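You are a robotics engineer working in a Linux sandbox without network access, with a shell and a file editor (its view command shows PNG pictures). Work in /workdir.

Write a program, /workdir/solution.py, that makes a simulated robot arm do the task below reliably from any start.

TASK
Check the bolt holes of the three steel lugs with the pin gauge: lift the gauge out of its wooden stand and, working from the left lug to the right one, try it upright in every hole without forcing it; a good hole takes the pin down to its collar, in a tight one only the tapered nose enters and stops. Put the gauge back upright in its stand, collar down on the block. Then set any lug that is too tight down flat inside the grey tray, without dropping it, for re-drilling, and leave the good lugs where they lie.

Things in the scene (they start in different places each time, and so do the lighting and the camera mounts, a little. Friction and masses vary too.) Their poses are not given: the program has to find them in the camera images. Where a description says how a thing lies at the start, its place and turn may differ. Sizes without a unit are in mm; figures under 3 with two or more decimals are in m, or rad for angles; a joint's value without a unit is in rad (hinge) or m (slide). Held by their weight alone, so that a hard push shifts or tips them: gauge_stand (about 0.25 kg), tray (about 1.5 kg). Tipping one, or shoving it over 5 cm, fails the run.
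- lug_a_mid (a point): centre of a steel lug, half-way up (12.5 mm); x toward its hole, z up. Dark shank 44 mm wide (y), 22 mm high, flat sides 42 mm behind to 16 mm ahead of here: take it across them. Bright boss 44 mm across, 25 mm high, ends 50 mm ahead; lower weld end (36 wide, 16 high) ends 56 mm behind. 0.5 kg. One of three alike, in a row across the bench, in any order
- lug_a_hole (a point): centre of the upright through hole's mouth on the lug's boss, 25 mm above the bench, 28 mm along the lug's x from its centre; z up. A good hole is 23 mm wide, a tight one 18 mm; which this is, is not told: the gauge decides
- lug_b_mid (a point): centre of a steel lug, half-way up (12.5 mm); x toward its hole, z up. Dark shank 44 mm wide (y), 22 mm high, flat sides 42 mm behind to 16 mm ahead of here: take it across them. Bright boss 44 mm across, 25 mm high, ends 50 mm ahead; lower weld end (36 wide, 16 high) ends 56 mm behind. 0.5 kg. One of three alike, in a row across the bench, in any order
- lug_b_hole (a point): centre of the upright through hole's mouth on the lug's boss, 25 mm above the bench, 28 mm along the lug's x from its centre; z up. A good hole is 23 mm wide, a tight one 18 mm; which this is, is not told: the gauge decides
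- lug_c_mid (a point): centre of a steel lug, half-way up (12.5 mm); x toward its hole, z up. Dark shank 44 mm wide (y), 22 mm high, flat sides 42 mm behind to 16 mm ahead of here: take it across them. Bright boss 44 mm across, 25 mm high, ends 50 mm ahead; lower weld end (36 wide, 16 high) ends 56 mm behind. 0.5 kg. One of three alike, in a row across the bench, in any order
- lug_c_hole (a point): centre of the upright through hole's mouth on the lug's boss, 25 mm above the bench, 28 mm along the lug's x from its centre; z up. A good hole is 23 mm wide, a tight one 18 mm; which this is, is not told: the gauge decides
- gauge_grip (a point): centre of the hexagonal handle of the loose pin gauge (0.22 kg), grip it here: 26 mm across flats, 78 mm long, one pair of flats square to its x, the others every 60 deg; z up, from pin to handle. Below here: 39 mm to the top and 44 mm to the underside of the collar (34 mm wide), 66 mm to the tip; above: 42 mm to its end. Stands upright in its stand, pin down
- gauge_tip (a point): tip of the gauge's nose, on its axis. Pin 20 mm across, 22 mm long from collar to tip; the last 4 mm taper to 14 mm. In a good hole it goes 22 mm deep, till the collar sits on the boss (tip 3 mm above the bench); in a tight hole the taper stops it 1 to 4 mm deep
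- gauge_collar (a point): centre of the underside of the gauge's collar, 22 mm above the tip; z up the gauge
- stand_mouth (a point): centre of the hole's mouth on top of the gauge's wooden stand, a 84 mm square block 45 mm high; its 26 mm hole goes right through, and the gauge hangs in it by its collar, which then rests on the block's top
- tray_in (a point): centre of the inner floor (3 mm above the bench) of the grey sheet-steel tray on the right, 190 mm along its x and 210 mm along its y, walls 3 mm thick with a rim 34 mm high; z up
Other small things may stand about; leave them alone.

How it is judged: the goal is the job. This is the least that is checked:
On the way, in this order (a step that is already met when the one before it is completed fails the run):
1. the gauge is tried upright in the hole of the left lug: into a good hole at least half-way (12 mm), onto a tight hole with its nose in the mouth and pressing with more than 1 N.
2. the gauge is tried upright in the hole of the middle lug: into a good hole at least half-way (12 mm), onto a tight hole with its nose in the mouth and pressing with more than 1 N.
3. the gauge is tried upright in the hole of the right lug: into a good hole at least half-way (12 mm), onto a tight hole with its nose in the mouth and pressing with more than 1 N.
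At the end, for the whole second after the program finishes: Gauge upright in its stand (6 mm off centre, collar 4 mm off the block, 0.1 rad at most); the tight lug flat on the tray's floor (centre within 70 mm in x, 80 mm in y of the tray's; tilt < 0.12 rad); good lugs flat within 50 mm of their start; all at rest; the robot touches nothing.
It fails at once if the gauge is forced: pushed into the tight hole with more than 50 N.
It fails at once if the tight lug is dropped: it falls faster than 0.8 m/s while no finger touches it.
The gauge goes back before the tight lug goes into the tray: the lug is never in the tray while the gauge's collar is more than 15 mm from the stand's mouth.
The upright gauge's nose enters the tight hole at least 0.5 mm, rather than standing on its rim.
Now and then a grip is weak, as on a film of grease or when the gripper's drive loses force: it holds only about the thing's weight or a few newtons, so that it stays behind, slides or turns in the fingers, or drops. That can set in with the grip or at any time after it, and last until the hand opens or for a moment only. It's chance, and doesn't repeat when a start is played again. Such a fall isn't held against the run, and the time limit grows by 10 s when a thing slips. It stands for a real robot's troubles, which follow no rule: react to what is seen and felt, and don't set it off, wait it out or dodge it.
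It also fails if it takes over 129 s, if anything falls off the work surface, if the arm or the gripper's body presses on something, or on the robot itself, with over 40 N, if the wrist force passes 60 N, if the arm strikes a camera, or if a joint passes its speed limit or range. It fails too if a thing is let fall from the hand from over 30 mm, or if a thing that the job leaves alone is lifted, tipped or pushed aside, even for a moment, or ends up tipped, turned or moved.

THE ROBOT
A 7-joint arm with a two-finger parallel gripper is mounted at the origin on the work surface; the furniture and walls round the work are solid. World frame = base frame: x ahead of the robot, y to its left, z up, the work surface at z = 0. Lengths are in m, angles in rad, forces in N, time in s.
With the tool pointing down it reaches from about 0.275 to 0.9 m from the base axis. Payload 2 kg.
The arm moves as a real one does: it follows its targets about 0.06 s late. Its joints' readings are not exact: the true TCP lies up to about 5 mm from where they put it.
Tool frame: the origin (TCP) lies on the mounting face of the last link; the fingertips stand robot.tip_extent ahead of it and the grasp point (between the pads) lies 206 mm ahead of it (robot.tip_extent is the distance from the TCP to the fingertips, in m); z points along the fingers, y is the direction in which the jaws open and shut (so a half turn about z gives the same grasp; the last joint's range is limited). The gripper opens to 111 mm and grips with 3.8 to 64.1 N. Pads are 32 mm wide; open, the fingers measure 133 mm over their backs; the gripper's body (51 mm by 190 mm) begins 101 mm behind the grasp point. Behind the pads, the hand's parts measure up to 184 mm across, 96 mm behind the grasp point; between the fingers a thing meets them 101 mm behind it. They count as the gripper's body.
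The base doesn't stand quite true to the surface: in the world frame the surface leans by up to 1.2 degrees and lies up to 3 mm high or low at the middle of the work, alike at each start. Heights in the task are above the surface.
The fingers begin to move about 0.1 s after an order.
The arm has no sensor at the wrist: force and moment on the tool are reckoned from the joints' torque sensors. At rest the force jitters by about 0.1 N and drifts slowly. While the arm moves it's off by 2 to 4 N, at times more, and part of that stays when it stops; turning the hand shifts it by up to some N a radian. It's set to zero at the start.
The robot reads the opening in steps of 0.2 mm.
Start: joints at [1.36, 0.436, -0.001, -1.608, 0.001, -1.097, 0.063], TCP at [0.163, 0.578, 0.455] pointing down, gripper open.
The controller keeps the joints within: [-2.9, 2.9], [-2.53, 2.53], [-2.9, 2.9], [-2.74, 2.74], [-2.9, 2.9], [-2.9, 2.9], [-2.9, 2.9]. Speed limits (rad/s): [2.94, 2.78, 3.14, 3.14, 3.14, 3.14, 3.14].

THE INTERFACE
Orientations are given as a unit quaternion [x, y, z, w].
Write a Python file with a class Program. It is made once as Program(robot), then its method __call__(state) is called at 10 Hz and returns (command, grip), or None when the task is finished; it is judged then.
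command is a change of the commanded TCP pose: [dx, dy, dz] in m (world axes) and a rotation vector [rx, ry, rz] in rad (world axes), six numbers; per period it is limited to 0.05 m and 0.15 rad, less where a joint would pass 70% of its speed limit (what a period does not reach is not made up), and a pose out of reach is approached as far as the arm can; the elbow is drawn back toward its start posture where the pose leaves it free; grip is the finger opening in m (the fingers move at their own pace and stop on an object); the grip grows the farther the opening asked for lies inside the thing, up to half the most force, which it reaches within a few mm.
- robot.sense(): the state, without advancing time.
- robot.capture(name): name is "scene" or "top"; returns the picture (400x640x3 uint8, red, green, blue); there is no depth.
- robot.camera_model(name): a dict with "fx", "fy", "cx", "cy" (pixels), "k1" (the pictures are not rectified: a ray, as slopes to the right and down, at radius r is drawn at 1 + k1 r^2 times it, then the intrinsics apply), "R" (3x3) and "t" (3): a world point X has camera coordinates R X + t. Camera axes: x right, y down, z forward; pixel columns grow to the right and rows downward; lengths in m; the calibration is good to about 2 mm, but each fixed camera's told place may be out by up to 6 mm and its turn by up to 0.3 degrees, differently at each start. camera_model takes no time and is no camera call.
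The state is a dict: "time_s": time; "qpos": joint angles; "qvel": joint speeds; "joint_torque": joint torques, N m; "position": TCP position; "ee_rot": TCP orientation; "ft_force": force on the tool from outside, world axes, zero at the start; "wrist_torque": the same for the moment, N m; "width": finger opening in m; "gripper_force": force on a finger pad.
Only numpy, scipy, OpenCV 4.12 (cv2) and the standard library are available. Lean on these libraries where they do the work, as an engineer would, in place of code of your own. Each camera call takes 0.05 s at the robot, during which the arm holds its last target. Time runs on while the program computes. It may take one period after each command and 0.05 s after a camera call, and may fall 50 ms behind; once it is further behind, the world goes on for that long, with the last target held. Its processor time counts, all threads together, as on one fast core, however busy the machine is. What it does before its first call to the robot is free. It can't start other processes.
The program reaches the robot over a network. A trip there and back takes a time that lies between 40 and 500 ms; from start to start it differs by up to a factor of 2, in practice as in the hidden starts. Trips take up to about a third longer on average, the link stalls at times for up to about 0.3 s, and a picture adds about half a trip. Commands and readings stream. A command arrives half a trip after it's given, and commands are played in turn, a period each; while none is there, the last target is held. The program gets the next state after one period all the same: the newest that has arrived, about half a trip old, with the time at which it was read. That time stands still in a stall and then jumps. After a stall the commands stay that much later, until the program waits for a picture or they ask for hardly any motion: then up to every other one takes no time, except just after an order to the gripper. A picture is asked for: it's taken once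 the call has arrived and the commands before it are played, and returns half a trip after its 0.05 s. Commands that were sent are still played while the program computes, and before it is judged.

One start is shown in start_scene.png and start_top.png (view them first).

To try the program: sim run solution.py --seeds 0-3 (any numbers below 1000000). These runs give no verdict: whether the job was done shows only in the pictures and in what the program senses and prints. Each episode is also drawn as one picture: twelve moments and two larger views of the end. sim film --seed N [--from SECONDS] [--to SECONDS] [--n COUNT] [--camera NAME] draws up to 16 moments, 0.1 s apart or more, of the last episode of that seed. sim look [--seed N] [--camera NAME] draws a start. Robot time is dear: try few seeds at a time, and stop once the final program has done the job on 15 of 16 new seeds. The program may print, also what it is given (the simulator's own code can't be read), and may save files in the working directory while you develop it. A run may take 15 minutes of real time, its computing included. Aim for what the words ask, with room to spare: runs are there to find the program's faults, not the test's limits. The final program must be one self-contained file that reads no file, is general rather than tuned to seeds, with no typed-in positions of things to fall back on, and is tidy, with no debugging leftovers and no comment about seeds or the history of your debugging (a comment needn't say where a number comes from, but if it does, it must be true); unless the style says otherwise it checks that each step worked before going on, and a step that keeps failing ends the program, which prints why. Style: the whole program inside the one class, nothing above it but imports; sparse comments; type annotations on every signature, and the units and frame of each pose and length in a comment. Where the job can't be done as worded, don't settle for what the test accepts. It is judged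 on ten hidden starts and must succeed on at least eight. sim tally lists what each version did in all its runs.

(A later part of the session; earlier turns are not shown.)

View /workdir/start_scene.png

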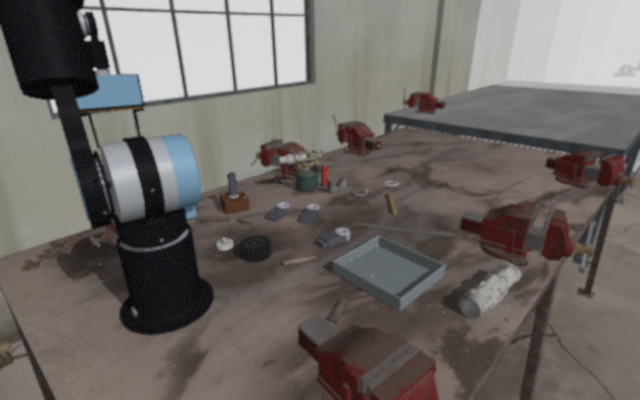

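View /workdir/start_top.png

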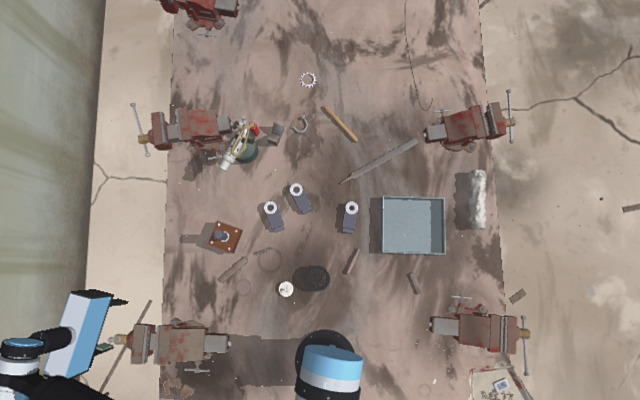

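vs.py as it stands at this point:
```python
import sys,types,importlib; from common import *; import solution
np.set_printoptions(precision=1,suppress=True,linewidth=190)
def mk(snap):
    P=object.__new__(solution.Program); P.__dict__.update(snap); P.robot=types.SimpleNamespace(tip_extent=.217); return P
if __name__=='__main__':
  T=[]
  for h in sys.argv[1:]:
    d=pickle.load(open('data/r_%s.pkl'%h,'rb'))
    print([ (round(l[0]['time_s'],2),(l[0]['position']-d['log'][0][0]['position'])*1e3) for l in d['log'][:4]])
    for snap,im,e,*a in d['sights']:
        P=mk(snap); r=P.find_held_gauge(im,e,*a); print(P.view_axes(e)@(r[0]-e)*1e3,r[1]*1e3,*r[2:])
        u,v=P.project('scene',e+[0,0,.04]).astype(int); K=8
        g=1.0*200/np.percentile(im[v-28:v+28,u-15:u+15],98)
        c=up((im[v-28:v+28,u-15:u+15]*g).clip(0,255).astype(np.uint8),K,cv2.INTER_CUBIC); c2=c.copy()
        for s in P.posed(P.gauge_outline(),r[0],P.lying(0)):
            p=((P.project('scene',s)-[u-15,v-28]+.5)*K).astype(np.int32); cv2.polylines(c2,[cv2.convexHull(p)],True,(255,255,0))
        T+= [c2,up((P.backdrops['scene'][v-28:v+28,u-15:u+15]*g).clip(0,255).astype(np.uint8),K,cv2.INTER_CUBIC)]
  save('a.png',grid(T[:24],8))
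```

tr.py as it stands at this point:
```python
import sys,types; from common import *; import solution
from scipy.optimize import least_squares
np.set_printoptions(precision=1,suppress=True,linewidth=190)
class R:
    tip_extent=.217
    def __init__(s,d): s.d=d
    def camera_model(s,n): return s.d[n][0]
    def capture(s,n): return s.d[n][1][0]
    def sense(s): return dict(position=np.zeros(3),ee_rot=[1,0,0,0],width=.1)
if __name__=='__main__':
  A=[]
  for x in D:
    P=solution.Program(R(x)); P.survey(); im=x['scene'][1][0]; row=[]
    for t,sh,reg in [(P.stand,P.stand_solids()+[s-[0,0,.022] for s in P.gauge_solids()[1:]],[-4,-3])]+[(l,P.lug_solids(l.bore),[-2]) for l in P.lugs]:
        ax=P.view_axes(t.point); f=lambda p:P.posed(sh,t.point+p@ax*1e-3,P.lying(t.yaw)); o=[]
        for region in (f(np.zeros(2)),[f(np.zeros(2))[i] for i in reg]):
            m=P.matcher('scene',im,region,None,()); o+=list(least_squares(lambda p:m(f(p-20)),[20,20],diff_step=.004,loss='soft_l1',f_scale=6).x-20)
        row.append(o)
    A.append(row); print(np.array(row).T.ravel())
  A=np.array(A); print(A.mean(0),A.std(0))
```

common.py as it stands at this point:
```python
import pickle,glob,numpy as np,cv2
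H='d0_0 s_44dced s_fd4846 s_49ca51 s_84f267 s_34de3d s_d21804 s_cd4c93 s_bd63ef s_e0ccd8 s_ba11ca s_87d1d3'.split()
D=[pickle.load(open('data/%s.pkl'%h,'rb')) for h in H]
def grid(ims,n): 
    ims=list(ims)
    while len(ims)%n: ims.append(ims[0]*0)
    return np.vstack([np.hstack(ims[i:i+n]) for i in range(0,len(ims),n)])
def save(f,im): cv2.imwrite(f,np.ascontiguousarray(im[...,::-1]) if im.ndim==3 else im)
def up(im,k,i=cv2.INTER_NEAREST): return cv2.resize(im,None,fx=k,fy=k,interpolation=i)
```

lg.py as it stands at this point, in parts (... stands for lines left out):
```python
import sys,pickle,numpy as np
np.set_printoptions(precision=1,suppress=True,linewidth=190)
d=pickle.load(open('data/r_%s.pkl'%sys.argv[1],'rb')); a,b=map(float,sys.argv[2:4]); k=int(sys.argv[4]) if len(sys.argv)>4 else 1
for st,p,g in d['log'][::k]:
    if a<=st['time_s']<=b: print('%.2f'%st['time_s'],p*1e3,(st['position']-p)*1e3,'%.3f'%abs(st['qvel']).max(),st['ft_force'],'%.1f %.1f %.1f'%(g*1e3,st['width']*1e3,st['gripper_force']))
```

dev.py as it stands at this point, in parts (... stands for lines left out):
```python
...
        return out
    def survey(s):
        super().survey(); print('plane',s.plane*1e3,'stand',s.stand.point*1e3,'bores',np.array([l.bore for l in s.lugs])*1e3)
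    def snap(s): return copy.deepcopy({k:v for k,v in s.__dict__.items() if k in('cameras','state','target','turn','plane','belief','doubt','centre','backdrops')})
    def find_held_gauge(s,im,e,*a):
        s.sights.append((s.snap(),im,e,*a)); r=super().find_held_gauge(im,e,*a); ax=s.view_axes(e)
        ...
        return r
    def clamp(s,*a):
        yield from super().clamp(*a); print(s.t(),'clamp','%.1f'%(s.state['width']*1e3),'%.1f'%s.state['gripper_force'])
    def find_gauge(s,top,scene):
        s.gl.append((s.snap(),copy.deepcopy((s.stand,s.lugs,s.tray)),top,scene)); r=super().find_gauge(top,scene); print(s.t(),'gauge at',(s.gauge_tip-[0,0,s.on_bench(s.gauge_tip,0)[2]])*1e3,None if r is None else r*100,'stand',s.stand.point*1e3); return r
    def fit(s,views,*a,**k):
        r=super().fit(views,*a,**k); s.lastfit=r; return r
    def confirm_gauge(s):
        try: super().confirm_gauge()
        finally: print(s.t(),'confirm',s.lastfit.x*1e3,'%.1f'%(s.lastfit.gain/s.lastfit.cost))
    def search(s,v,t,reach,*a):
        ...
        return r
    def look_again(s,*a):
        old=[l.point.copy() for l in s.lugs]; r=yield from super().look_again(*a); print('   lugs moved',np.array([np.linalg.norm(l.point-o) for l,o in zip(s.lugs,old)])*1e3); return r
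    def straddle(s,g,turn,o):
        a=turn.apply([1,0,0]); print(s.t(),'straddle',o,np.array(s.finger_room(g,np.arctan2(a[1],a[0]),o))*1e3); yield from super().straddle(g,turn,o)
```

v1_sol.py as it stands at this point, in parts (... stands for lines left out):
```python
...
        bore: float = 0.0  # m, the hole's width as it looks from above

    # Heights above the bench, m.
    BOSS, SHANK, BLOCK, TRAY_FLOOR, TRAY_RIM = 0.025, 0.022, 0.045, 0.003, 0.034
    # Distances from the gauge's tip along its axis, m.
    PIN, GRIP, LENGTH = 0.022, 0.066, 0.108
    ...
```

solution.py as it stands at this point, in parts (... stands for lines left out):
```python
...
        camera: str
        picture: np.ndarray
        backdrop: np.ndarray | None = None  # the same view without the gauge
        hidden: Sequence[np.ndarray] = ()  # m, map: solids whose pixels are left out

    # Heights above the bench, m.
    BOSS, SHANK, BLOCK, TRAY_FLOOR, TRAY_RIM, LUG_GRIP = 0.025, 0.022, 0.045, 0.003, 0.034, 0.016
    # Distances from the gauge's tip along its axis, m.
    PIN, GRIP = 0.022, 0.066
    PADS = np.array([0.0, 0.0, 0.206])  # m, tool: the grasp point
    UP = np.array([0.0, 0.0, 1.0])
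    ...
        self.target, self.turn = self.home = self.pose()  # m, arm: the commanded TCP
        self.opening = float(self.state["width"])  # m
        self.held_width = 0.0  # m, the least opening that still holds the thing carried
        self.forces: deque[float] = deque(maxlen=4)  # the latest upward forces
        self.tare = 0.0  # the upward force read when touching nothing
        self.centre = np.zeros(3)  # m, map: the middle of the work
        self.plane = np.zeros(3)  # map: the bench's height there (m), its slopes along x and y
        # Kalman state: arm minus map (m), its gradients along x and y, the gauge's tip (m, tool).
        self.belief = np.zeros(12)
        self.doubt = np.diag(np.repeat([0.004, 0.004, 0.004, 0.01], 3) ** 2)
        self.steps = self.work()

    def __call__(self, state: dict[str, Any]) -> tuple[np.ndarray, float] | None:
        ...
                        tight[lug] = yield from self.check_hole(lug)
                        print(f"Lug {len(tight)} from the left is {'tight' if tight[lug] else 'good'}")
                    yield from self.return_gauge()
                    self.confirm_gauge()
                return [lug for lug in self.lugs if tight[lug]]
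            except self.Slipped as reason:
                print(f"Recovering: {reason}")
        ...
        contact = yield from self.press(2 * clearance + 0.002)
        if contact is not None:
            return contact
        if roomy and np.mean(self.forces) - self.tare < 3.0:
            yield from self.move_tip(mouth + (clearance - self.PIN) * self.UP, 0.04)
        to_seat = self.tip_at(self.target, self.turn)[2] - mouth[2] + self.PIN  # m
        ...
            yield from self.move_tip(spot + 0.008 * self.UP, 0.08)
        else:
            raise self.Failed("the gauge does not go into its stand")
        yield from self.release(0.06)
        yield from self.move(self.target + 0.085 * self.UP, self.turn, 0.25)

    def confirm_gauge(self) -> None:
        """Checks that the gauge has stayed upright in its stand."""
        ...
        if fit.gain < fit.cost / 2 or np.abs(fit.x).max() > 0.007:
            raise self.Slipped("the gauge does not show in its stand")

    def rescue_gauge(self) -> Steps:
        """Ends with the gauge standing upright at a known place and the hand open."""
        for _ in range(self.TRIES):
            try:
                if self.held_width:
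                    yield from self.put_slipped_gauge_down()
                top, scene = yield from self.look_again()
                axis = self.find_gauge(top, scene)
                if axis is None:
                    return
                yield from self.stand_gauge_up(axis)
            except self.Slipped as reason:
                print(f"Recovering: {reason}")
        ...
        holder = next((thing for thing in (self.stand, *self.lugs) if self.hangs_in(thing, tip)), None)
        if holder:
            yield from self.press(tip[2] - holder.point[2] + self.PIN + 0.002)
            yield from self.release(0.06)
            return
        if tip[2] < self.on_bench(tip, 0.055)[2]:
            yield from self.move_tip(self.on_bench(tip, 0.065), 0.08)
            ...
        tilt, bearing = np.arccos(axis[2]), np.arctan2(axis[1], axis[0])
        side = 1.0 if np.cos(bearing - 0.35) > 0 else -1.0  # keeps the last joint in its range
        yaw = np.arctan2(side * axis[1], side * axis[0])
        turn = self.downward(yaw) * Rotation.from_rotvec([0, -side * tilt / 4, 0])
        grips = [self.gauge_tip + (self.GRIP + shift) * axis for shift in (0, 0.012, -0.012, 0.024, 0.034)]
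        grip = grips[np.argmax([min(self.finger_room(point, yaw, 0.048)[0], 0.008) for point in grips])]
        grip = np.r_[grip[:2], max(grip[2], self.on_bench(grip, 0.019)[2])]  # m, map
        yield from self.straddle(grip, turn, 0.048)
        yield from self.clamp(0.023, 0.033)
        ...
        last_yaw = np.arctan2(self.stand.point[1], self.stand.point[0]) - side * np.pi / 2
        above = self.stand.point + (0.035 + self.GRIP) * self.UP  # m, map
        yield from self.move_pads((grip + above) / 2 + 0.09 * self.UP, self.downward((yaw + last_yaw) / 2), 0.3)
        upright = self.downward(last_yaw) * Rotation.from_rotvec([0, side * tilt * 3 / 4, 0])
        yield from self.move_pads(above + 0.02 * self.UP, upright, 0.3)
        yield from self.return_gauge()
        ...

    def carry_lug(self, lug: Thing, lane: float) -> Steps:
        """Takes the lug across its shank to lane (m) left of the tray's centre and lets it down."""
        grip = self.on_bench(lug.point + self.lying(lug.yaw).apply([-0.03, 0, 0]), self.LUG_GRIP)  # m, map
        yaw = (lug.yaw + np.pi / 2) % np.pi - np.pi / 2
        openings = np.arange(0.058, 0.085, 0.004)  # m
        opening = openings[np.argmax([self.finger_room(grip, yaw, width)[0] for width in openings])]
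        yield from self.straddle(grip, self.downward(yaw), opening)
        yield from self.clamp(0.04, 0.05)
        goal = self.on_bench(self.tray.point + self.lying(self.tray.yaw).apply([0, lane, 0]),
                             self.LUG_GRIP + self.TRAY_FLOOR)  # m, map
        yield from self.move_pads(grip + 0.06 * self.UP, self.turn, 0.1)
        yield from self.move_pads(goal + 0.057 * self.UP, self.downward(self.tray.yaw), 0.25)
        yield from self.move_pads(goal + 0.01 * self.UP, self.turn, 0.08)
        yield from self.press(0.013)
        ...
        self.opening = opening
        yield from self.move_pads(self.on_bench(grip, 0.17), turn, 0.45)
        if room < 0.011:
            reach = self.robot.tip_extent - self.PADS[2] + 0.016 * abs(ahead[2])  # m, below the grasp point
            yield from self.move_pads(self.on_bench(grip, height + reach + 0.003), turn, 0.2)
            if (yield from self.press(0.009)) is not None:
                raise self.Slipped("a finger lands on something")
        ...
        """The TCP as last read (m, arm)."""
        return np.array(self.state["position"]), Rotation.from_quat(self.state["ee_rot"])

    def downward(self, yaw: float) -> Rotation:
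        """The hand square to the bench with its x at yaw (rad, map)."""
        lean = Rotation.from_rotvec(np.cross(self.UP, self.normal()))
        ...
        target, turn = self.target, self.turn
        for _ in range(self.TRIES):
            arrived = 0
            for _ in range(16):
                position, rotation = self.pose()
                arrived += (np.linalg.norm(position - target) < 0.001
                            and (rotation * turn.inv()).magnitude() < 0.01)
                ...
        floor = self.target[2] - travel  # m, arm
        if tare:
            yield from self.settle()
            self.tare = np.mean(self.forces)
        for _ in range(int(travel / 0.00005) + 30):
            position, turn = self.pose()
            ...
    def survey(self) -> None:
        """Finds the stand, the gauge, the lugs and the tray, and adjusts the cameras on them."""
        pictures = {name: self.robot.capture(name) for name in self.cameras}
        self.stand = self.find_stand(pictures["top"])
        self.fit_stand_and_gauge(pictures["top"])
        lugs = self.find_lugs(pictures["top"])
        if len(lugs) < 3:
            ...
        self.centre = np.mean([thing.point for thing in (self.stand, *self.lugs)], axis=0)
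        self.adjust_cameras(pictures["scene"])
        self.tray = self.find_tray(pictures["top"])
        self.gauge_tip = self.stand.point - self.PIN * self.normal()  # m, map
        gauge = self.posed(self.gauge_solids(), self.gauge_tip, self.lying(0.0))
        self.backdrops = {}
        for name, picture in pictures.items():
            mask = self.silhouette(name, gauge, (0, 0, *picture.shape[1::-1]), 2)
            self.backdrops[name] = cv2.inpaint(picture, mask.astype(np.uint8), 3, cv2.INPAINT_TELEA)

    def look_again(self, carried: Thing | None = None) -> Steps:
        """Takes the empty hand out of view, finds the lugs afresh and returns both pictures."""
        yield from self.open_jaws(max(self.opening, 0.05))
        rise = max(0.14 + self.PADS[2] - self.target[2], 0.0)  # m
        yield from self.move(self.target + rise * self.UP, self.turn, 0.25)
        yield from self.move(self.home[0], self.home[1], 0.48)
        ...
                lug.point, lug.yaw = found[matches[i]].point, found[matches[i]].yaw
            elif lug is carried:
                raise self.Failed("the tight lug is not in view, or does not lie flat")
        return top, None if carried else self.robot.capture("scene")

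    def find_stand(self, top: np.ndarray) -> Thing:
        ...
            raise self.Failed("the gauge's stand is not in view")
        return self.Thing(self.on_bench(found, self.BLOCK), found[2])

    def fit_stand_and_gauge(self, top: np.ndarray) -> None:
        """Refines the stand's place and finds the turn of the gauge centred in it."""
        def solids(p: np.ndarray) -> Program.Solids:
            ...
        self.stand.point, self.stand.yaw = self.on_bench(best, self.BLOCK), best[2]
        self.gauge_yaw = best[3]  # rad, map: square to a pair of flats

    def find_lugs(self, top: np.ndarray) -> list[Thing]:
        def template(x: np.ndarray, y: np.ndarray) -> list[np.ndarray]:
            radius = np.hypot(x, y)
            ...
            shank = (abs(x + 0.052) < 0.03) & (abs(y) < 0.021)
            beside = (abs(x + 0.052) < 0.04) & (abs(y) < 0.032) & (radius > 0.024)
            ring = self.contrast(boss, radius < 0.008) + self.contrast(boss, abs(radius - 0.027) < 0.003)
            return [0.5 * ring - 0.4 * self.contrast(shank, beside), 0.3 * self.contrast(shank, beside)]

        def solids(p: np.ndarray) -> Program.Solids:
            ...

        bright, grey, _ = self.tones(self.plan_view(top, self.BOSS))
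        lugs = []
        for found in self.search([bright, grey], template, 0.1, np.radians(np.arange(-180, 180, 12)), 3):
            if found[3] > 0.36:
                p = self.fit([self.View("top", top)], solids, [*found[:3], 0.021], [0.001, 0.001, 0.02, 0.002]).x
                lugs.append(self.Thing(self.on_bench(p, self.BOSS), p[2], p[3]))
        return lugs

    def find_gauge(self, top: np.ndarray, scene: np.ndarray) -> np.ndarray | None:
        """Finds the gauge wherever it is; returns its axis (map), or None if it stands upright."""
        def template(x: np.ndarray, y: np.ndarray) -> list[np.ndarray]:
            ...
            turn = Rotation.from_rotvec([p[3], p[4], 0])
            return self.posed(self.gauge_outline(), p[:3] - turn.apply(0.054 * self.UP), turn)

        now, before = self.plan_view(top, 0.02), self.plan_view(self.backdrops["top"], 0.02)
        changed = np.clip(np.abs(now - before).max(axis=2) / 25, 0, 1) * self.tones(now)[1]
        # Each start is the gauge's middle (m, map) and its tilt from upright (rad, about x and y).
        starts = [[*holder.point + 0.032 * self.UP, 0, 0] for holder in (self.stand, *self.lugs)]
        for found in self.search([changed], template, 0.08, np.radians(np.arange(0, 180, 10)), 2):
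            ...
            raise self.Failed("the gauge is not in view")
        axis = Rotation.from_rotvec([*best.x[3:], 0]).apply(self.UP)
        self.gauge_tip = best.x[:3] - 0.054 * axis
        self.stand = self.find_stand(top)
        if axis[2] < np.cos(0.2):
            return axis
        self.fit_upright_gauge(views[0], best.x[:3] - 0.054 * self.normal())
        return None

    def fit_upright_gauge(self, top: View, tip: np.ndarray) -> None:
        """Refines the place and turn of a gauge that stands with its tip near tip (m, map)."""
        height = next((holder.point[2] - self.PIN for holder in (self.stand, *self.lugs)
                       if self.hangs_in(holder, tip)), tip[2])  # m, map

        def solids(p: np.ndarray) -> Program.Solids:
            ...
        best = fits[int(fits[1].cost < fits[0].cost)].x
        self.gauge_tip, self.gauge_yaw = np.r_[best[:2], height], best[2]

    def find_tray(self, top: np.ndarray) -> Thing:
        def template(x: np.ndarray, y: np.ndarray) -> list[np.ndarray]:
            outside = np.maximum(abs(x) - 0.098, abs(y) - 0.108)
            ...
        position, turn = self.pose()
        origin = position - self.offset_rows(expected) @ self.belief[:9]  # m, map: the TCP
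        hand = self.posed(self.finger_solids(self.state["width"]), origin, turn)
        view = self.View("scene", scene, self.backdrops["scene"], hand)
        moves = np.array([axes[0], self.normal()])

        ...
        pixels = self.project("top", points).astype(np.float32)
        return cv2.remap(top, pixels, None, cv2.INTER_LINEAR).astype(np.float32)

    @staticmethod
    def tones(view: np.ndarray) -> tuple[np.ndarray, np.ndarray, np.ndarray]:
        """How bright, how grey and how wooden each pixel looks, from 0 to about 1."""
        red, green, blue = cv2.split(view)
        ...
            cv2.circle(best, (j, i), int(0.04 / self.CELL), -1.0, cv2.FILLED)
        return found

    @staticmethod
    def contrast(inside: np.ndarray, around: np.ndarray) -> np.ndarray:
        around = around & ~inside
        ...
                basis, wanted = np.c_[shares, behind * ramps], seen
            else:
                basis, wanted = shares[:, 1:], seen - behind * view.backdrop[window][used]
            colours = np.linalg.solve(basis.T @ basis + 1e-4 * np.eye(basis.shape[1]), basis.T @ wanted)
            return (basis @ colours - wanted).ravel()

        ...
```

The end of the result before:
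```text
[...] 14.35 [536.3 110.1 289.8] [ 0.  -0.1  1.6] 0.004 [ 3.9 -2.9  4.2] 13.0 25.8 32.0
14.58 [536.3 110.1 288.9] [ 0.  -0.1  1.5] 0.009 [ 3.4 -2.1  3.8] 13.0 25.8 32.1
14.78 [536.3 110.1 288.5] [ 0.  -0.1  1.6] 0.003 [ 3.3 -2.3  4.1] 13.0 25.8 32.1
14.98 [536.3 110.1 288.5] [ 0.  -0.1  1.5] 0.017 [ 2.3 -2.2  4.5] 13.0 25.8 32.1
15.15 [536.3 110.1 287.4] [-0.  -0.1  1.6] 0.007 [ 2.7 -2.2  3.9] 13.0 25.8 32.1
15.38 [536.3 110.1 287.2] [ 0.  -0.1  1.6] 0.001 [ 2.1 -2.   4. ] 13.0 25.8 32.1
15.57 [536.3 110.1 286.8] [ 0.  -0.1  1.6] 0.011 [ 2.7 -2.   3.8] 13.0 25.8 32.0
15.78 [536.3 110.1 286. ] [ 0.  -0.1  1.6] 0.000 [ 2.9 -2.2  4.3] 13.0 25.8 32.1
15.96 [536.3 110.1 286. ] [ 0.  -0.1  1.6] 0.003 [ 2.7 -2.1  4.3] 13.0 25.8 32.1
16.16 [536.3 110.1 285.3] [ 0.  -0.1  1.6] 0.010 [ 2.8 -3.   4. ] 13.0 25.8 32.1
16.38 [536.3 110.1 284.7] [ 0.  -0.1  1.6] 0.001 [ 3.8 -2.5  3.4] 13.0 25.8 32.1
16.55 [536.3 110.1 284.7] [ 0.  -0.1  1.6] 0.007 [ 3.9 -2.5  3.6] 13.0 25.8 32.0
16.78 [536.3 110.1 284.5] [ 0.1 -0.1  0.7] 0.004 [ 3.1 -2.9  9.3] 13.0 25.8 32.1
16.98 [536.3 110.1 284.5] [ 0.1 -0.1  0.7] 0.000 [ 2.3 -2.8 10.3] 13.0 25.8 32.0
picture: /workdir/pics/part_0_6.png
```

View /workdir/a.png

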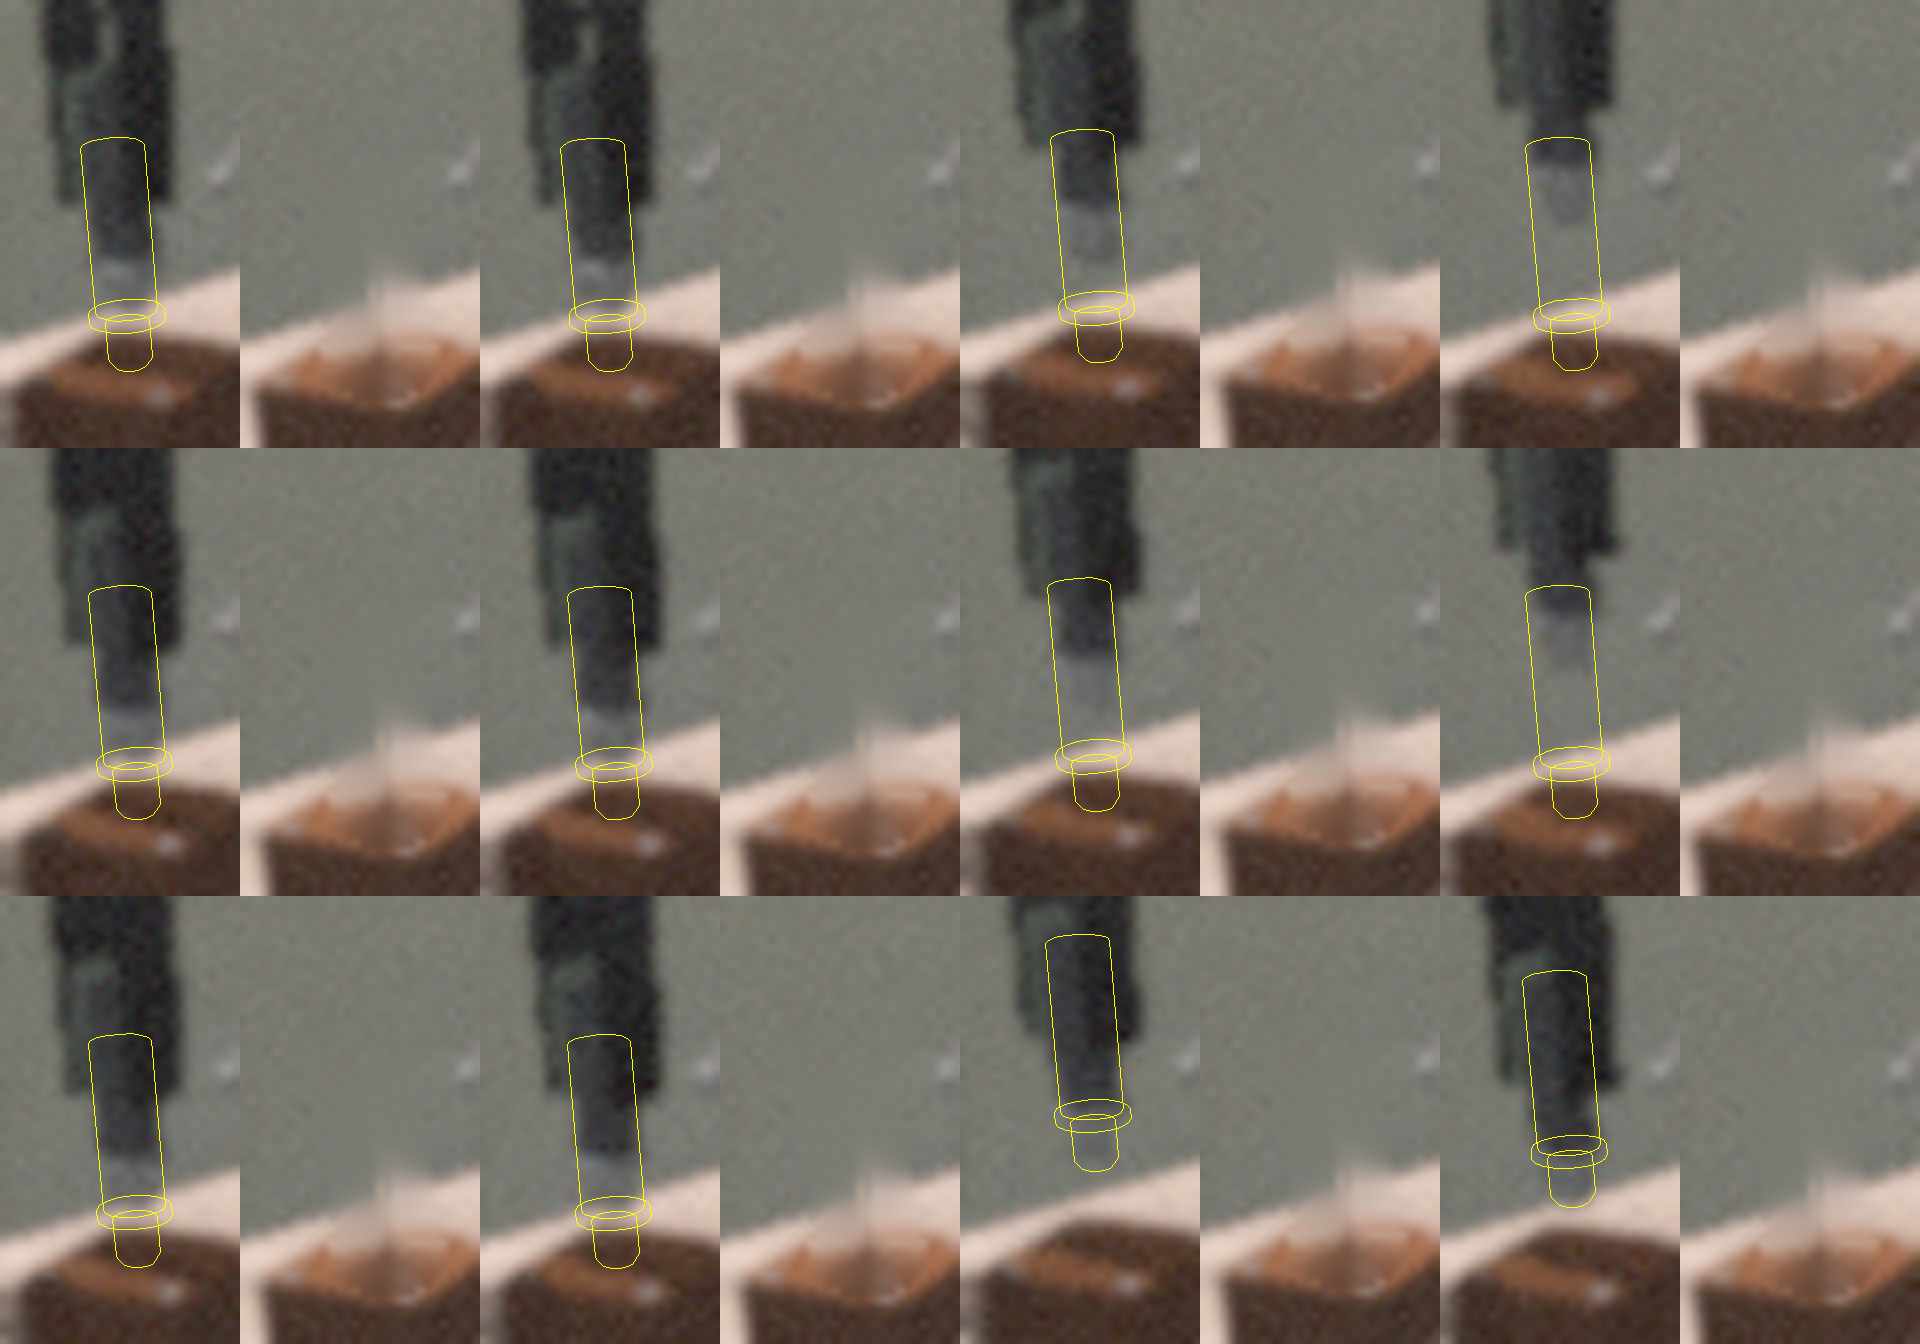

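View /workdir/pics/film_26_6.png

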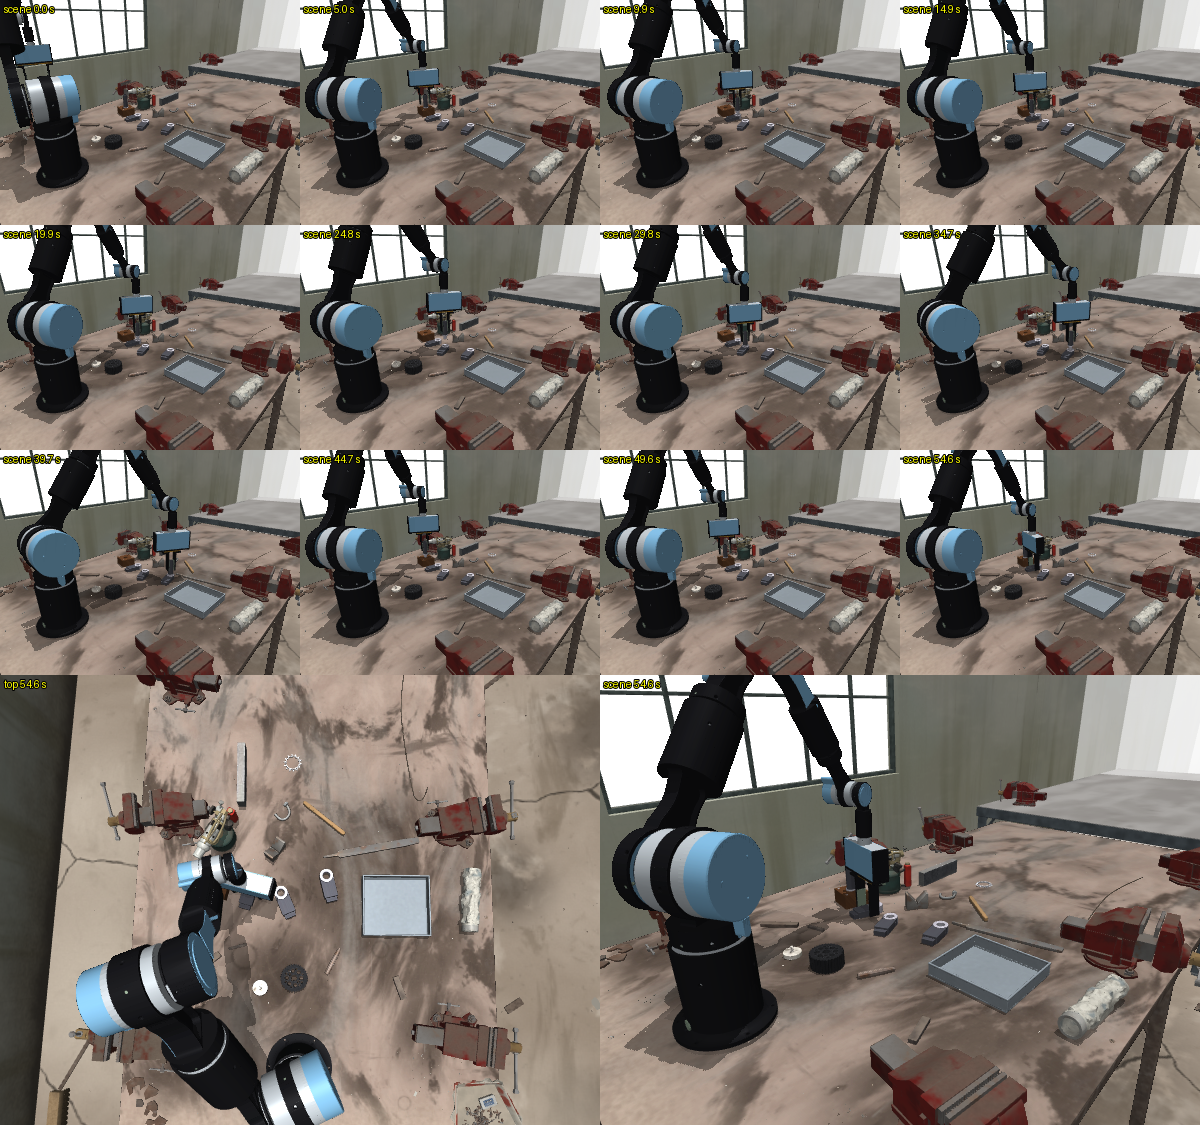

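```bash
cd /workdir; cat > ed.py <<'E'
s=open('solution.py').read()
def between(a,b,new):
    global s
    i=s.index(a); j=s.index(b,i); s=s[:i]+new+s[j:]
def rep(a,b):
    global s
    assert s.count(a)==1,(a,s.count(a)); s=s.replace(a,b)
def done(): open('solution.py','w').write(s)
E
cat > tcol.py <<'E'
from vs import *; from tr import R
np.set_printoptions(precision=2)
for h in '84f267 34de3d cd4c93'.split():
    d=pickle.load(open('data/r_%s.pkl'%h,'rb'))
    P=solution.Program(R({n:(d['told'][n],[[p[2] for p in d['pics'] if p[1]==n][0]]) for n in d['told']})); P.survey()
    im=d['pics'][1][2]; m=P.silhouette('scene',P.posed([P.prism(.005,(.04,.09))],P.gauge_tip,P.lying(0)),(0,0,640,400),0); c0=np.median(im[m],0); print(h,c0)
    for snap,im,e in d['sights'][:9]:
        Q=mk(snap); f=lambda r,z:np.median(im[Q.silhouette('scene',Q.posed([Q.prism(r,z)],e,Q.lying(0)),(0,0,640,400),0)],0)
        print('  ',f(.005,(.033,.05))/c0,f(.003,(.005,.012))/c0)
E
python3 tcol.py
```

```text
84f267 [56. 56. 56.]
   [0.96 0.96 0.96] [1.79 1.71 1.71]
   [0.98 0.96 0.98] [1.62 1.58 1.66]
   [0.98 0.98 0.99] [1.59 1.57 1.64]
   [1.   0.99 1.  ] [1.73 1.68 1.75]
   [1.   1.   0.98] [1.73 1.68 1.77]
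   [0.96 0.97 0.96] [1.7  1.63 1.72]
   [0.96 0.96 0.97] [1.69 1.62 1.71]
   [0.96 0.96 0.97] [1.73 1.68 1.75]
34de3d [41. 42. 45.]
   [1.02 1.   1.02] [1.9  1.79 1.74]
   [1.02 1.02 1.  ] [1.85 1.71 1.71]
   [1.1  1.07 1.02] [3.39 3.18 3.1 ]
   [1.   1.02 1.  ] [1.83 1.71 1.67]
   [1.02 1.02 0.99] [1.85 1.79 1.71]
   [1.02 1.05 1.  ] [1.84 1.76 1.7 ]
   [0.99 0.98 0.96] [1.88 1.74 1.71]
   [1.02 1.01 1.02] [1.8  1.69 1.67]
   [1.01 1.   0.98] [1.95 1.79 1.76]
cd4c93 [46. 45. 46.]
   [0.89 0.91 0.91] [1.63 1.64 1.6 ]
   [0.86 0.89 0.89] [1.57 1.62 1.57]
   [1.54 1.59 1.52] [2.6  2.46 2.23]
   [1.75 1.81 1.66] [2.33 2.27 2.04]
   [0.85 0.87 0.9 ] [1.61 1.62 1.59]
   [0.87 0.91 0.91] [1.58 1.64 1.58]
   [1.58 1.63 1.59] [2.54 2.39 2.17]
   [1.8  1.86 1.72] [2.3  2.22 2.04]
   [0.88 0.89 0.91] [1.63 1.67 1.61]
```

```bash
cd /workdir; python3 - <<'E'
exec(open('ed.py').read())
rep('''        hidden: Sequence[np.ndarray] = ()  # m, map: solids whose pixels are left out
''','''        hidden: Sequence[np.ndarray] = ()  # m, map: solids whose pixels are left out
        palette: np.ndarray | None = None  # the expected colour of each solid
''')
rep("deque(maxlen=4)","deque(maxlen=12)")
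rep("        self.doubt = np.diag(np.repeat([0.004, 0.004, 0.004, 0.01], 3) ** 2)\n","        self.doubt = np.diag(np.square([0.004] * 5 + [0.008] + [0.004] * 3 + [0.01] * 3))\n")
rep("self.tare = np.mean(self.forces)","self.tare = np.median(self.forces)")
rep("if roomy and np.mean(self.forces) - self.tare < 3.0:","if roomy and np.mean(np.array(self.forces)[-4:]) - self.tare < 3.0:")
rep("            for _ in range(16):\n","            for _ in range(20):\n")
rep('''                    self.confirm_gauge()
''','''                    if not self.gauge_is_stowed(self.robot.capture("scene")):
                        raise self.Slipped("the gauge does not show in its stand")
''')
rep('''        yield from self.release(0.06)
        yield from self.move(self.target + 0.085''','''        yield from self.release(0.06)
        self.gauge_tip = mouth - self.PIN * self.normal()
        yield from self.move(self.target + 0.085''')
between("    def confirm_gauge","    def rescue_gauge","")
rep("    def find_gauge(self",'''    def gauge_is_stowed(self, scene: np.ndarray) -> bool:
        """Whether the gauge shows upright in its stand, collar down."""
        seat = self.stand.point - self.PIN * self.UP  # m, map
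        axes = self.view_axes(seat)

        def solids(p: np.ndarray) -> Program.Solids:
            return self.posed(self.gauge_outline()[1:], seat + p @ axes, self.lying(0.0))

        view = self.View("scene", scene, self.backdrops["scene"], palette=self.palette[1:])
        fit = self.fit([view], solids, [0.0, self.SIGHT_RISE], [0.001, 0.001])
        return fit.gain > 0.3 * fit.cost and np.abs(fit.x).max() < 0.008

    def find_gauge(self''')
rep('''        now, before = self.plan_view(top, 0.02), self.plan_view(self.backdrops["top"], 0.02)
        changed = np.clip(np.abs(now - before).max(axis=2) / 25, 0, 1) * self.tones(now)[1]
''','''        self.stand = self.find_stand(top)
        if self.gauge_is_stowed(scene):
            self.fit_stand_and_gauge(top, True)
            return None
        self.fit_stand_and_gauge(top, False)
        views = [self.View(name, picture, self.backdrops[name], self.posed([self.block(
            (-0.05, 0.05), 0.05, (-0.045, 0.0))], self.stand.point, self.lying(self.stand.yaw)))
            for name, picture in (("top", top), ("scene", scene))]
        changed = self.changes(top) * self.tones(self.plan_view(top, self.BOSS))[1]
''')
# stand + gauge fit, and the loose-gauge search, rewritten
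between("    def fit_stand_and_gauge","    def find_lugs",'''    def fit_stowed_gauge(self, top: np.ndarray, play: float) -> None:
        """Refines the stand and the gauge in it, which may be off centre if play is 1 and not if 0."""
        def solids(p: np.ndarray) -> Program.Solids:
            return (self.posed(self.stand_solids(), self.on_bench(p, self.BLOCK), self.lying(p[2]))
                    + self.posed(self.gauge_solids(), tip(p), self.lying(p[3])))

        def tip(p: np.ndarray) -> np.ndarray:
            return self.on_bench(p[:2] + play * p[4:], self.BLOCK - self.PIN)

        fits = [self.fit([self.View("top", top)], solids, [*self.stand.point[:2], self.stand.yaw, yaw, 0, 0],
                         [0.001, 0.001, 0.02, 0.1, 0.001, 0.001]) for yaw in (0.0, 0.5)]
        best = fits[int(fits[1].cost < fits[0].cost)].x
        self.stand.point, self.stand.yaw = self.on_bench(best, self.BLOCK), best[2]
        self.gauge_tip = tip(best)  # m, map
        self.gauge_yaw = best[3]  # rad, map: square to a pair of flats

''')
rep('self.fit_stand_and_gauge(pictures["top"])','self.fit_stowed_gauge(pictures["top"], 0.0)')
between("    def find_gauge(self","    def find_tray",'''    def find_loose_gauge(self, top: np.ndarray, scene: np.ndarray) -> np.ndarray:
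        """Finds the gauge away from its stand and returns its axis (map), from tip to top."""
        def template(x: np.ndarray, y: np.ndarray) -> list[np.ndarray]:
            return [self.contrast((abs(x) < 0.05) & (abs(y) < 0.012), (abs(x) < 0.065) & (abs(y) < 0.024))]

        def solids(p: np.ndarray) -> Program.Solids:
            turn = Rotation.from_rotvec([p[3], p[4], 0])
            return self.posed(self.gauge_outline(), p[:3] - turn.apply(self.MIDDLE * self.UP), turn)

        # Each start is the gauge's middle (m, map) and its tilt from upright (rad, about x and y).
        starts = [[*lug.point + (self.MIDDLE - self.PIN) * self.UP, 0, 0] for lug in self.lugs]
        changed = self.changes(top) * self.tones(self.plan_view(top, self.BOSS))[1]
        for found in self.search([changed], template, 0.08, np.radians(np.arange(0, 180, 10)), 2):
            roll = np.array([-np.sin(found[2]), np.cos(found[2])])
            starts.append([*self.on_bench(found, self.MIDDLE), 0, 0])
            starts += [[*self.on_bench(found, height), *(sign * tilt * roll)]
                       for sign in (-1, 1) for height, tilt in ((0.015, 1.6), (0.03, 1.3), (0.03, 1.85))]
        guessed = self.posed(self.gauge_solids(), self.first_tip, self.lying(0.0))  # inpainted in the backdrops
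        views = [self.View(name, picture, self.backdrops[name], guessed)
                 for name, picture in (("top", top), ("scene", scene))]
        steps = [0.001, 0.001, 0.001, 0.03, 0.03]
        fits = [self.fit(views, solids, start, steps, 5) for start in starts]
        best = self.fit(views, solids, fits[np.argmax([fit.gain for fit in fits])].x, steps)
        if best.gain < best.cost / 3:
            raise self.Failed("the gauge is not in view")
        axis = Rotation.from_rotvec([*best.x[3:], 0]).apply(self.UP)
        if axis[2] > np.cos(0.2):
            self.fit_upright_gauge(views[0], best.x[:3] - self.MIDDLE * self.normal())
            return self.UP
        self.gauge_tip = best.x[:3] - self.MIDDLE * axis
        return axis

    def fit_upright_gauge(self, top: View, tip: np.ndarray) -> None:
        """Refines the place and turn of a gauge that stands with its tip near tip (m, map)."""
        height = next((lug.point[2] - self.PIN for lug in self.lugs if self.hangs_in(lug, tip)), tip[2])  # m, map

        def solids(p: np.ndarray) -> Program.Solids:
            return self.posed(self.gauge_solids(), np.r_[p[:2], height], self.lying(p[2]))

        fits = [self.fit([top], solids, [*tip[:2], yaw], [0.001, 0.001, 0.1]) for yaw in (0.0, 0.5)]
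        best = fits[int(fits[1].cost < fits[0].cost)].x
        self.gauge_tip, self.gauge_yaw = np.r_[best[:2], height], best[2]

''')
rep("    PIN, GRIP = 0.022, 0.066","    PIN, MIDDLE, GRIP, LENGTH = 0.022, 0.054, 0.066, 0.108")
rep('''                top, scene = yield from self.look_again()
                axis = self.find_gauge(top, scene)
                if axis is None:
                    return
''','''                top = yield from self.look_again()
                scene = self.robot.capture("scene")
                self.stand = self.find_stand(top)
                if self.gauge_is_stowed(scene):
                    self.fit_stowed_gauge(top, 1.0)
                    return
                axis = self.find_loose_gauge(top, scene)
                if axis[2] == 1.0:
                    return
''')
rep('''        return top, None if carried else self.robot.capture("scene")''','''        return top''')
rep("finds the lugs afresh and returns both pictures","finds the lugs afresh and returns the top picture")
rep("rise = max(0.14 +","rise = max(0.16 +")
rep('''        self.gauge_tip = self.stand.point - self.PIN * self.normal()  # m, map
        gauge = self.posed(self.gauge_solids(), self.gauge_tip, self.lying(0.0))
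        self.backdrops = {}
        for name, picture in pictures.items():
            mask = self.silhouette(name, gauge, (0, 0, *picture.shape[1::-1]), 2)
            self.backdrops[name] = cv2.inpaint(picture, mask.astype(np.uint8), 3, cv2.INPAINT_TELEA)
''','''        self.gauge_tip = self.first_tip = self.stand.point - self.PIN * self.normal()  # m, map
        gauge = self.posed(self.gauge_solids(), self.gauge_tip, self.lying(0.0))
        frame = (0, 0, *pictures["scene"].shape[1::-1])
        for name, picture in pictures.items():
            mask = self.silhouette(name, gauge, frame, 2).astype(np.uint8)
            self.backdrops[name] = cv2.inpaint(picture, mask, 3, cv2.INPAINT_TELEA)
        core = self.silhouette("scene", [self.gauge_tip + self.prism(0.005, (0.04, 0.09))], frame, 0)
        # The bright pin and collar, as multiples of the dark handle's colour.
        self.palette = np.outer([1.7, 1.8, 1.0], np.median(pictures["scene"][core], axis=0))
''')
rep('''        self.stand = self.find_stand(pictures["top"])
''','''        self.backdrops = dict(pictures)
        self.stand = self.find_stand(pictures["top"])
''')
rep("return [0.5 * ring - 0.4 * self.contrast(shank, beside), 0.3 * self.contrast(shank, beside)]",
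"return [0.5 * ring - 0.4 * self.contrast(shank, beside), 0.3 * self.contrast(shank, beside),\n                    0.3 * self.contrast(shank | boss, beside)]")
rep('''        for found in self.search([bright, grey], template, 0.1, np.radians(np.arange(-180, 180, 12)), 3):
            if found[3] > 0.36:''','''        views = [bright, grey, self.changes(top)]
        for found in self.search(views, template, 0.1, np.radians(np.arange(-180, 180, 12)), 3):
            if found[3] > 0.42:''')
rep('''    @staticmethod
    def tones''','''    def changes(self, top: np.ndarray) -> np.ndarray:
        """How much each cell of AREA has changed since the start, from 0 to 1."""
        now, before = (self.plan_view(picture, self.BOSS) for picture in (top, self.backdrops["top"]))
        return np.clip(np.abs(now - before).max(axis=2) / 25, 0, 1)

    @staticmethod
    def tones''')
rep('''view = self.View("scene", scene, self.backdrops["scene"], hand)''','''stand = self.posed(self.stand_solids()[:1], self.stand.point, self.lying(self.stand.yaw))
        view = self.View("scene", scene, self.backdrops["scene"], hand + stand * self.hides_stand(expected), self.palette)''')
rep("hand + stand * self.hides_stand(expected)","hand")
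rep('''stand = self.posed(self.stand_solids()[:1], self.stand.point, self.lying(self.stand.yaw))
        ''','')
rep('''            colours = np.linalg.solve(''','''            if view.palette is not None:
                weights = 6.0 * np.eye(len(view.palette), len(solids))
                basis, wanted = np.r_[basis, weights], np.r_[wanted, weights @ view.palette[:len(solids)]]
            colours = np.linalg.solve(''')
between("        grip = self.on_bench(lug.point + self.lying(lug.yaw).apply([-0.03","        yield from self.clamp(0.04",'''        grip, yaw, lean = self.plan_lug_grip(lug)
        openings = np.arange(0.058, 0.085, 0.004)  # m
        opening = openings[np.argmax([self.finger_room(grip, yaw, width)[0] for width in openings])]
        yield from self.straddle(grip, self.downward(yaw, lean), opening)
''')
rep('''                             self.LUG_GRIP + self.TRAY_FLOOR)  # m, map''','''                             grip[2] - self.on_bench(grip, 0.0)[2] + self.TRAY_FLOOR)  # m, map''')
rep("self.downward(self.tray.yaw), 0.25)","self.downward(self.tray.yaw, lean), 0.25)")
rep("    def straddle(",'''    def plan_lug_grip(self, lug: Thing) -> tuple[np.ndarray, float, float]:
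        """Grasp point (m, map), yaw and least lean (rad) that keep the wide hand off the stowed gauge."""
        yaw = (lug.yaw + np.pi / 2) % np.pi - np.pi / 2
        gauge = self.gauge_tip + np.outer(np.linspace(0, self.LENGTH - 0.008, 20), self.UP)  # m, map
        plans, gaps = [], []
        for lean in (0.0, 0.2, -0.2, 0.35, -0.35, 0.5, -0.5, 0.65):
            for behind in (0.03, 0.038):  # m, from the hole
                height = self.finger_reach(self.downward(yaw, lean)) + 0.005  # m
                grip = self.on_bench(lug.point + self.lying(lug.yaw).apply([-behind, 0, 0]), height)
                x, y, z = self.downward(yaw, lean).inv().apply(gauge - grip).T  # m, tool axes
                gap = np.max([abs(x) - 0.0255, abs(y) - 0.095, z + 0.096], axis=0).min() - 0.015  # m
                plans.append((grip, yaw, lean))
                gaps.append(min(gap, 0.012))
        if max(gaps) < 0.003:
            raise self.Failed("the lug lies too close to the gauge's stand")
        return plans[np.argmax(gaps)]

    def finger_reach(self, turn: Rotation) -> float:
        """How far (m) the fingers reach below the grasp point."""
        return -(turn.apply(np.vstack(self.finger_solids(0.0)) - self.PADS) @ self.normal()).min()

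    def straddle(''')
rep('''            reach = self.robot.tip_extent - self.PADS[2] + 0.016 * abs(ahead[2])  # m, below the grasp point
            yield from self.move_pads(self.on_bench(grip, height + reach + 0.003), turn, 0.2)''','''            yield from self.move_pads(self.on_bench(grip, height + self.finger_reach(turn) + 0.003), turn, 0.2)''')
rep("TRAY_RIM, LUG_GRIP = 0.025, 0.022, 0.045, 0.003, 0.034, 0.016","TRAY_RIM = 0.025, 0.022, 0.045, 0.003, 0.034")
between("    def downward(","    def step(",'''    def downward(self, yaw: float, lean: float = 0.0) -> Rotation:
        """The hand with its x at yaw (rad, map), its fingers swung by lean (rad) from down toward x."""
        return self.lying(yaw) * Rotation.from_euler("XY", [np.pi, lean])

''')
rep("self.downward(yaw) * Rotation.from_rotvec([0, -side * tilt / 4, 0])","self.downward(yaw, -side * tilt / 4)")
rep("self.downward(last_yaw) * Rotation.from_rotvec([0, side * tilt * 3 / 4, 0])","self.downward(last_yaw, side * tilt * 3 / 4)")
rep("self.on_bench(grip, 0.019)[2])]","self.on_bench(grip, self.finger_reach(turn) + 0.003)[2])]")
done()
d=open('dev.py').read()
i=d.index("    def find_gauge"); j=d.index("    def fit(")
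d=d[:i]+'''    def find_loose_gauge(s,top,scene):
        s.gl.append((s.snap(),copy.deepcopy((s.stand,s.lugs,s.tray)),top,scene)); r=super().find_loose_gauge(top,scene); print(s.t(),'gauge at',(s.gauge_tip-[0,0,s.on_bench(s.gauge_tip,0)[2]])*1e3,r*100,'gain %.1f'%(s.lastfit.gain/s.lastfit.cost)); return r
    def plan_lug_grip(s,l):
        r=super().plan_lug_grip(l); print('lean',r[2]); return r
'''+d[j:]
d=d.replace('''confirm_gauge(s):
        try: super().confirm_gauge()''','''gauge_is_stowed(s,im):
        try: return super().gauge_is_stowed(im)''').replace("'backdrops'","'backdrops','palette','first_tip'")
open('dev.py','w').write(d)
E
cat > ts.py <<'E'
from vs import *; from tr import R
import time
class Q(solution.Program):
    def fit(s,*a,**k): s.lf=super().fit(*a,**k); return s.lf
for h in sys.argv[1:]:
    d=pickle.load(open('data/r_%s.pkl'%h,'rb'))
    P=Q(R({n:(d['told'][n],[[p[2] for p in d['pics'] if p[1]==n][0]]) for n in d['told']})); P.survey()
    print(h,'stowed',[(int(P.gauge_is_stowed(p[2])),round(P.lf.gain/P.lf.cost,1).item()) for p in d['pics'] if p[1]=='scene'])
    o=[]
    for snap,im,e in d['sights']:
        M=mk(snap); M.backdrops=P.backdrops; M.palette=P.palette; t=time.process_time(); r=M.find_held_gauge(im,e); o.append([*M.view_axes(e)@(r[0]-e)*1e3,r[1][1]*1e3])
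    print(np.array(o).T,time.process_time()-t)
    for l in P.lugs: print(P.plan_lug_grip(l)[2],end=' ')
    print()
E
OMP_NUM_THREADS=1 python3 ts.py 27b7be 44dced fd4846 49ca51 84f267 34de3d cd4c93; python3 -c "
from common import *; from tr import R; import solution
for x in D:
    P=solution.Program(R(x)); P.survey(); print(P.plan_lug_grip(P.lugs[0])[2],end=' ')"
```

```text
27b7be stowed [(1, 6.4), (0, 1.1), (0, -0.4), (0, -0.4), (0, -0.4), (0, -0.4), (0, -0.4), (0, -0.4), (0, 1.1)]
[[ 1.2  0.2 -0.1  0.2 -0.4 -0.1  0.   0.7]
 [ 0.9 -1.4  0.6 -1.1 -0.  -0.3 -1.1  0.6]
 [ 1.3  1.1  1.1  1.1  1.1  1.1  1.1  1.3]] 0.04903229999999992
0.0 0.0 0.0 
44dced stowed [(1, 4.3), (0, 0.7), (0, -0.5), (0, 0.0), (0, -0.4), (0, -0.7), (0, -0.7), (0, -0.7), (0, 0.7)]
[[-2.2  0.3 -0.7 -0.2 -0.5 -0.5 -0.6 -1.1]
 [ 0.  -1.4 -1.  -0.5 -1.2 -1.6 -1.7 -1. ]
 [ 1.4  1.2  1.2  1.1  1.2  1.1  1.1  1.3]] 0.048198430000000236
0.0 0.0 0.0 
fd4846 stowed [(1, 4.2), (0, 1.0), (0, -0.3), (0, -0.3), (0, -0.4), (0, -0.4), (0, -0.4), (0, -0.4), (0, 0.9)]
[[-4.1 -1.5 -1.   1.1 -0.2  0.4  0.1  1.7]
 [ 4.8  0.7  1.1  1.1  0.9 -0.4  0.9  3.4]
 [ 1.5  1.4  1.4  1.2  1.2  1.2  1.3  1.5]] 0.05470549999999985
0.0 0.0 0.0 
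49ca51 stowed [(1, 4.4), (0, 0.9), (0, -0.4), (0, -0.4), (0, -0.4), (0, -0.4), (0, -0.4), (0, -0.4), (0, 0.9)]
[[-1.5 -1.1 -0.5  0.1 -0.6 -0.5 -0.3 -1.4]
 [ 0.   1.3  0.5 -0.1  0.6  0.2  1.8 -1.3]
 [ 1.6  1.2  1.1  1.1  1.2  1.2  1.2  1.6]] 0.04820875999999963
0.0 0.0 0.0 
84f267 stowed [(1, 5.9), (0, 0.9), (0, -0.3), (0, -0.3), (0, -0.3), (0, -0.3), (0, -0.3), (0, -0.3), (0, 0.9), (1, 3.5)]
[[-5.7 -2.8 -0.5 -0.2  0.3  0.8  0.1  1. ]
 [-1.4 -0.4  1.1  1.5 -0.1 -0.8  0.4 -1.3]
 [ 1.4  1.2  1.2  1.2  1.3  1.2  1.2  1.5]] 0.04691664000000095
0.0 0.0 0.0 
34de3d stowed [(1, 4.3), (0, 0.9), (0, -0.3), (0, -0.3), (0, -0.3), (0, 0.8), (1, 4.6), (0, 0.9), (0, -0.3), (0, -0.3), (0, -0.3), (0, -0.3), (0, -0.3), (0, -0.3), (0, 0.9), (1, 5.1)]
[[-0.7  0.5 -2.6  1.   4.3  0.8  0.8  1.   0.8 -1.1 -0.4 -1.2  0.4]
 [ 1.7  1.5  8.3  1.4  0.2  1.2  0.4  1.3  1.   1.5 -0.6 -0.5  1.3]
 [ 1.8  1.3  2.8  1.3  1.7  1.7  1.3  1.3  1.3  1.2  1.7  1.7  1.5]] 0.0552680299999988
0.0 0.0 0.0 
cd4c93 stowed [(1, 4.5), (0, 0.8), (0, 0.8), (0, 0.5), (0, -0.0), (1, 4.7), (0, 0.8), (0, 0.8), (0, 0.6), (0, -0.0), (1, 4.7), (0, 0.8), (0, 0.7), (0, 0.6), (0, 0.8), (1, 5.1), (0, 0.8)]
[[-0.4 -0.2  2.6  2.3  0.3  0.5  2.6  3.   0.8  0.9  3.  -0.4  1.4]
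 [ 0.9  0.6 22.6 41.2 -0.7 -0.3 22.  40.3 -0.5  0.  20.6  2.3  0.7]
 [ 2.1  2.1  1.7  1.4  2.   2.6  1.6  1.4  2.1  2.3  1.7  1.7  1.9]] 0.05110518999999947
0.0 0.0 0.0 
0.0 0.0 0.0 0.0 0.0 0.0 0.65 0.0 0.0 0.5 0.0 0.0
```

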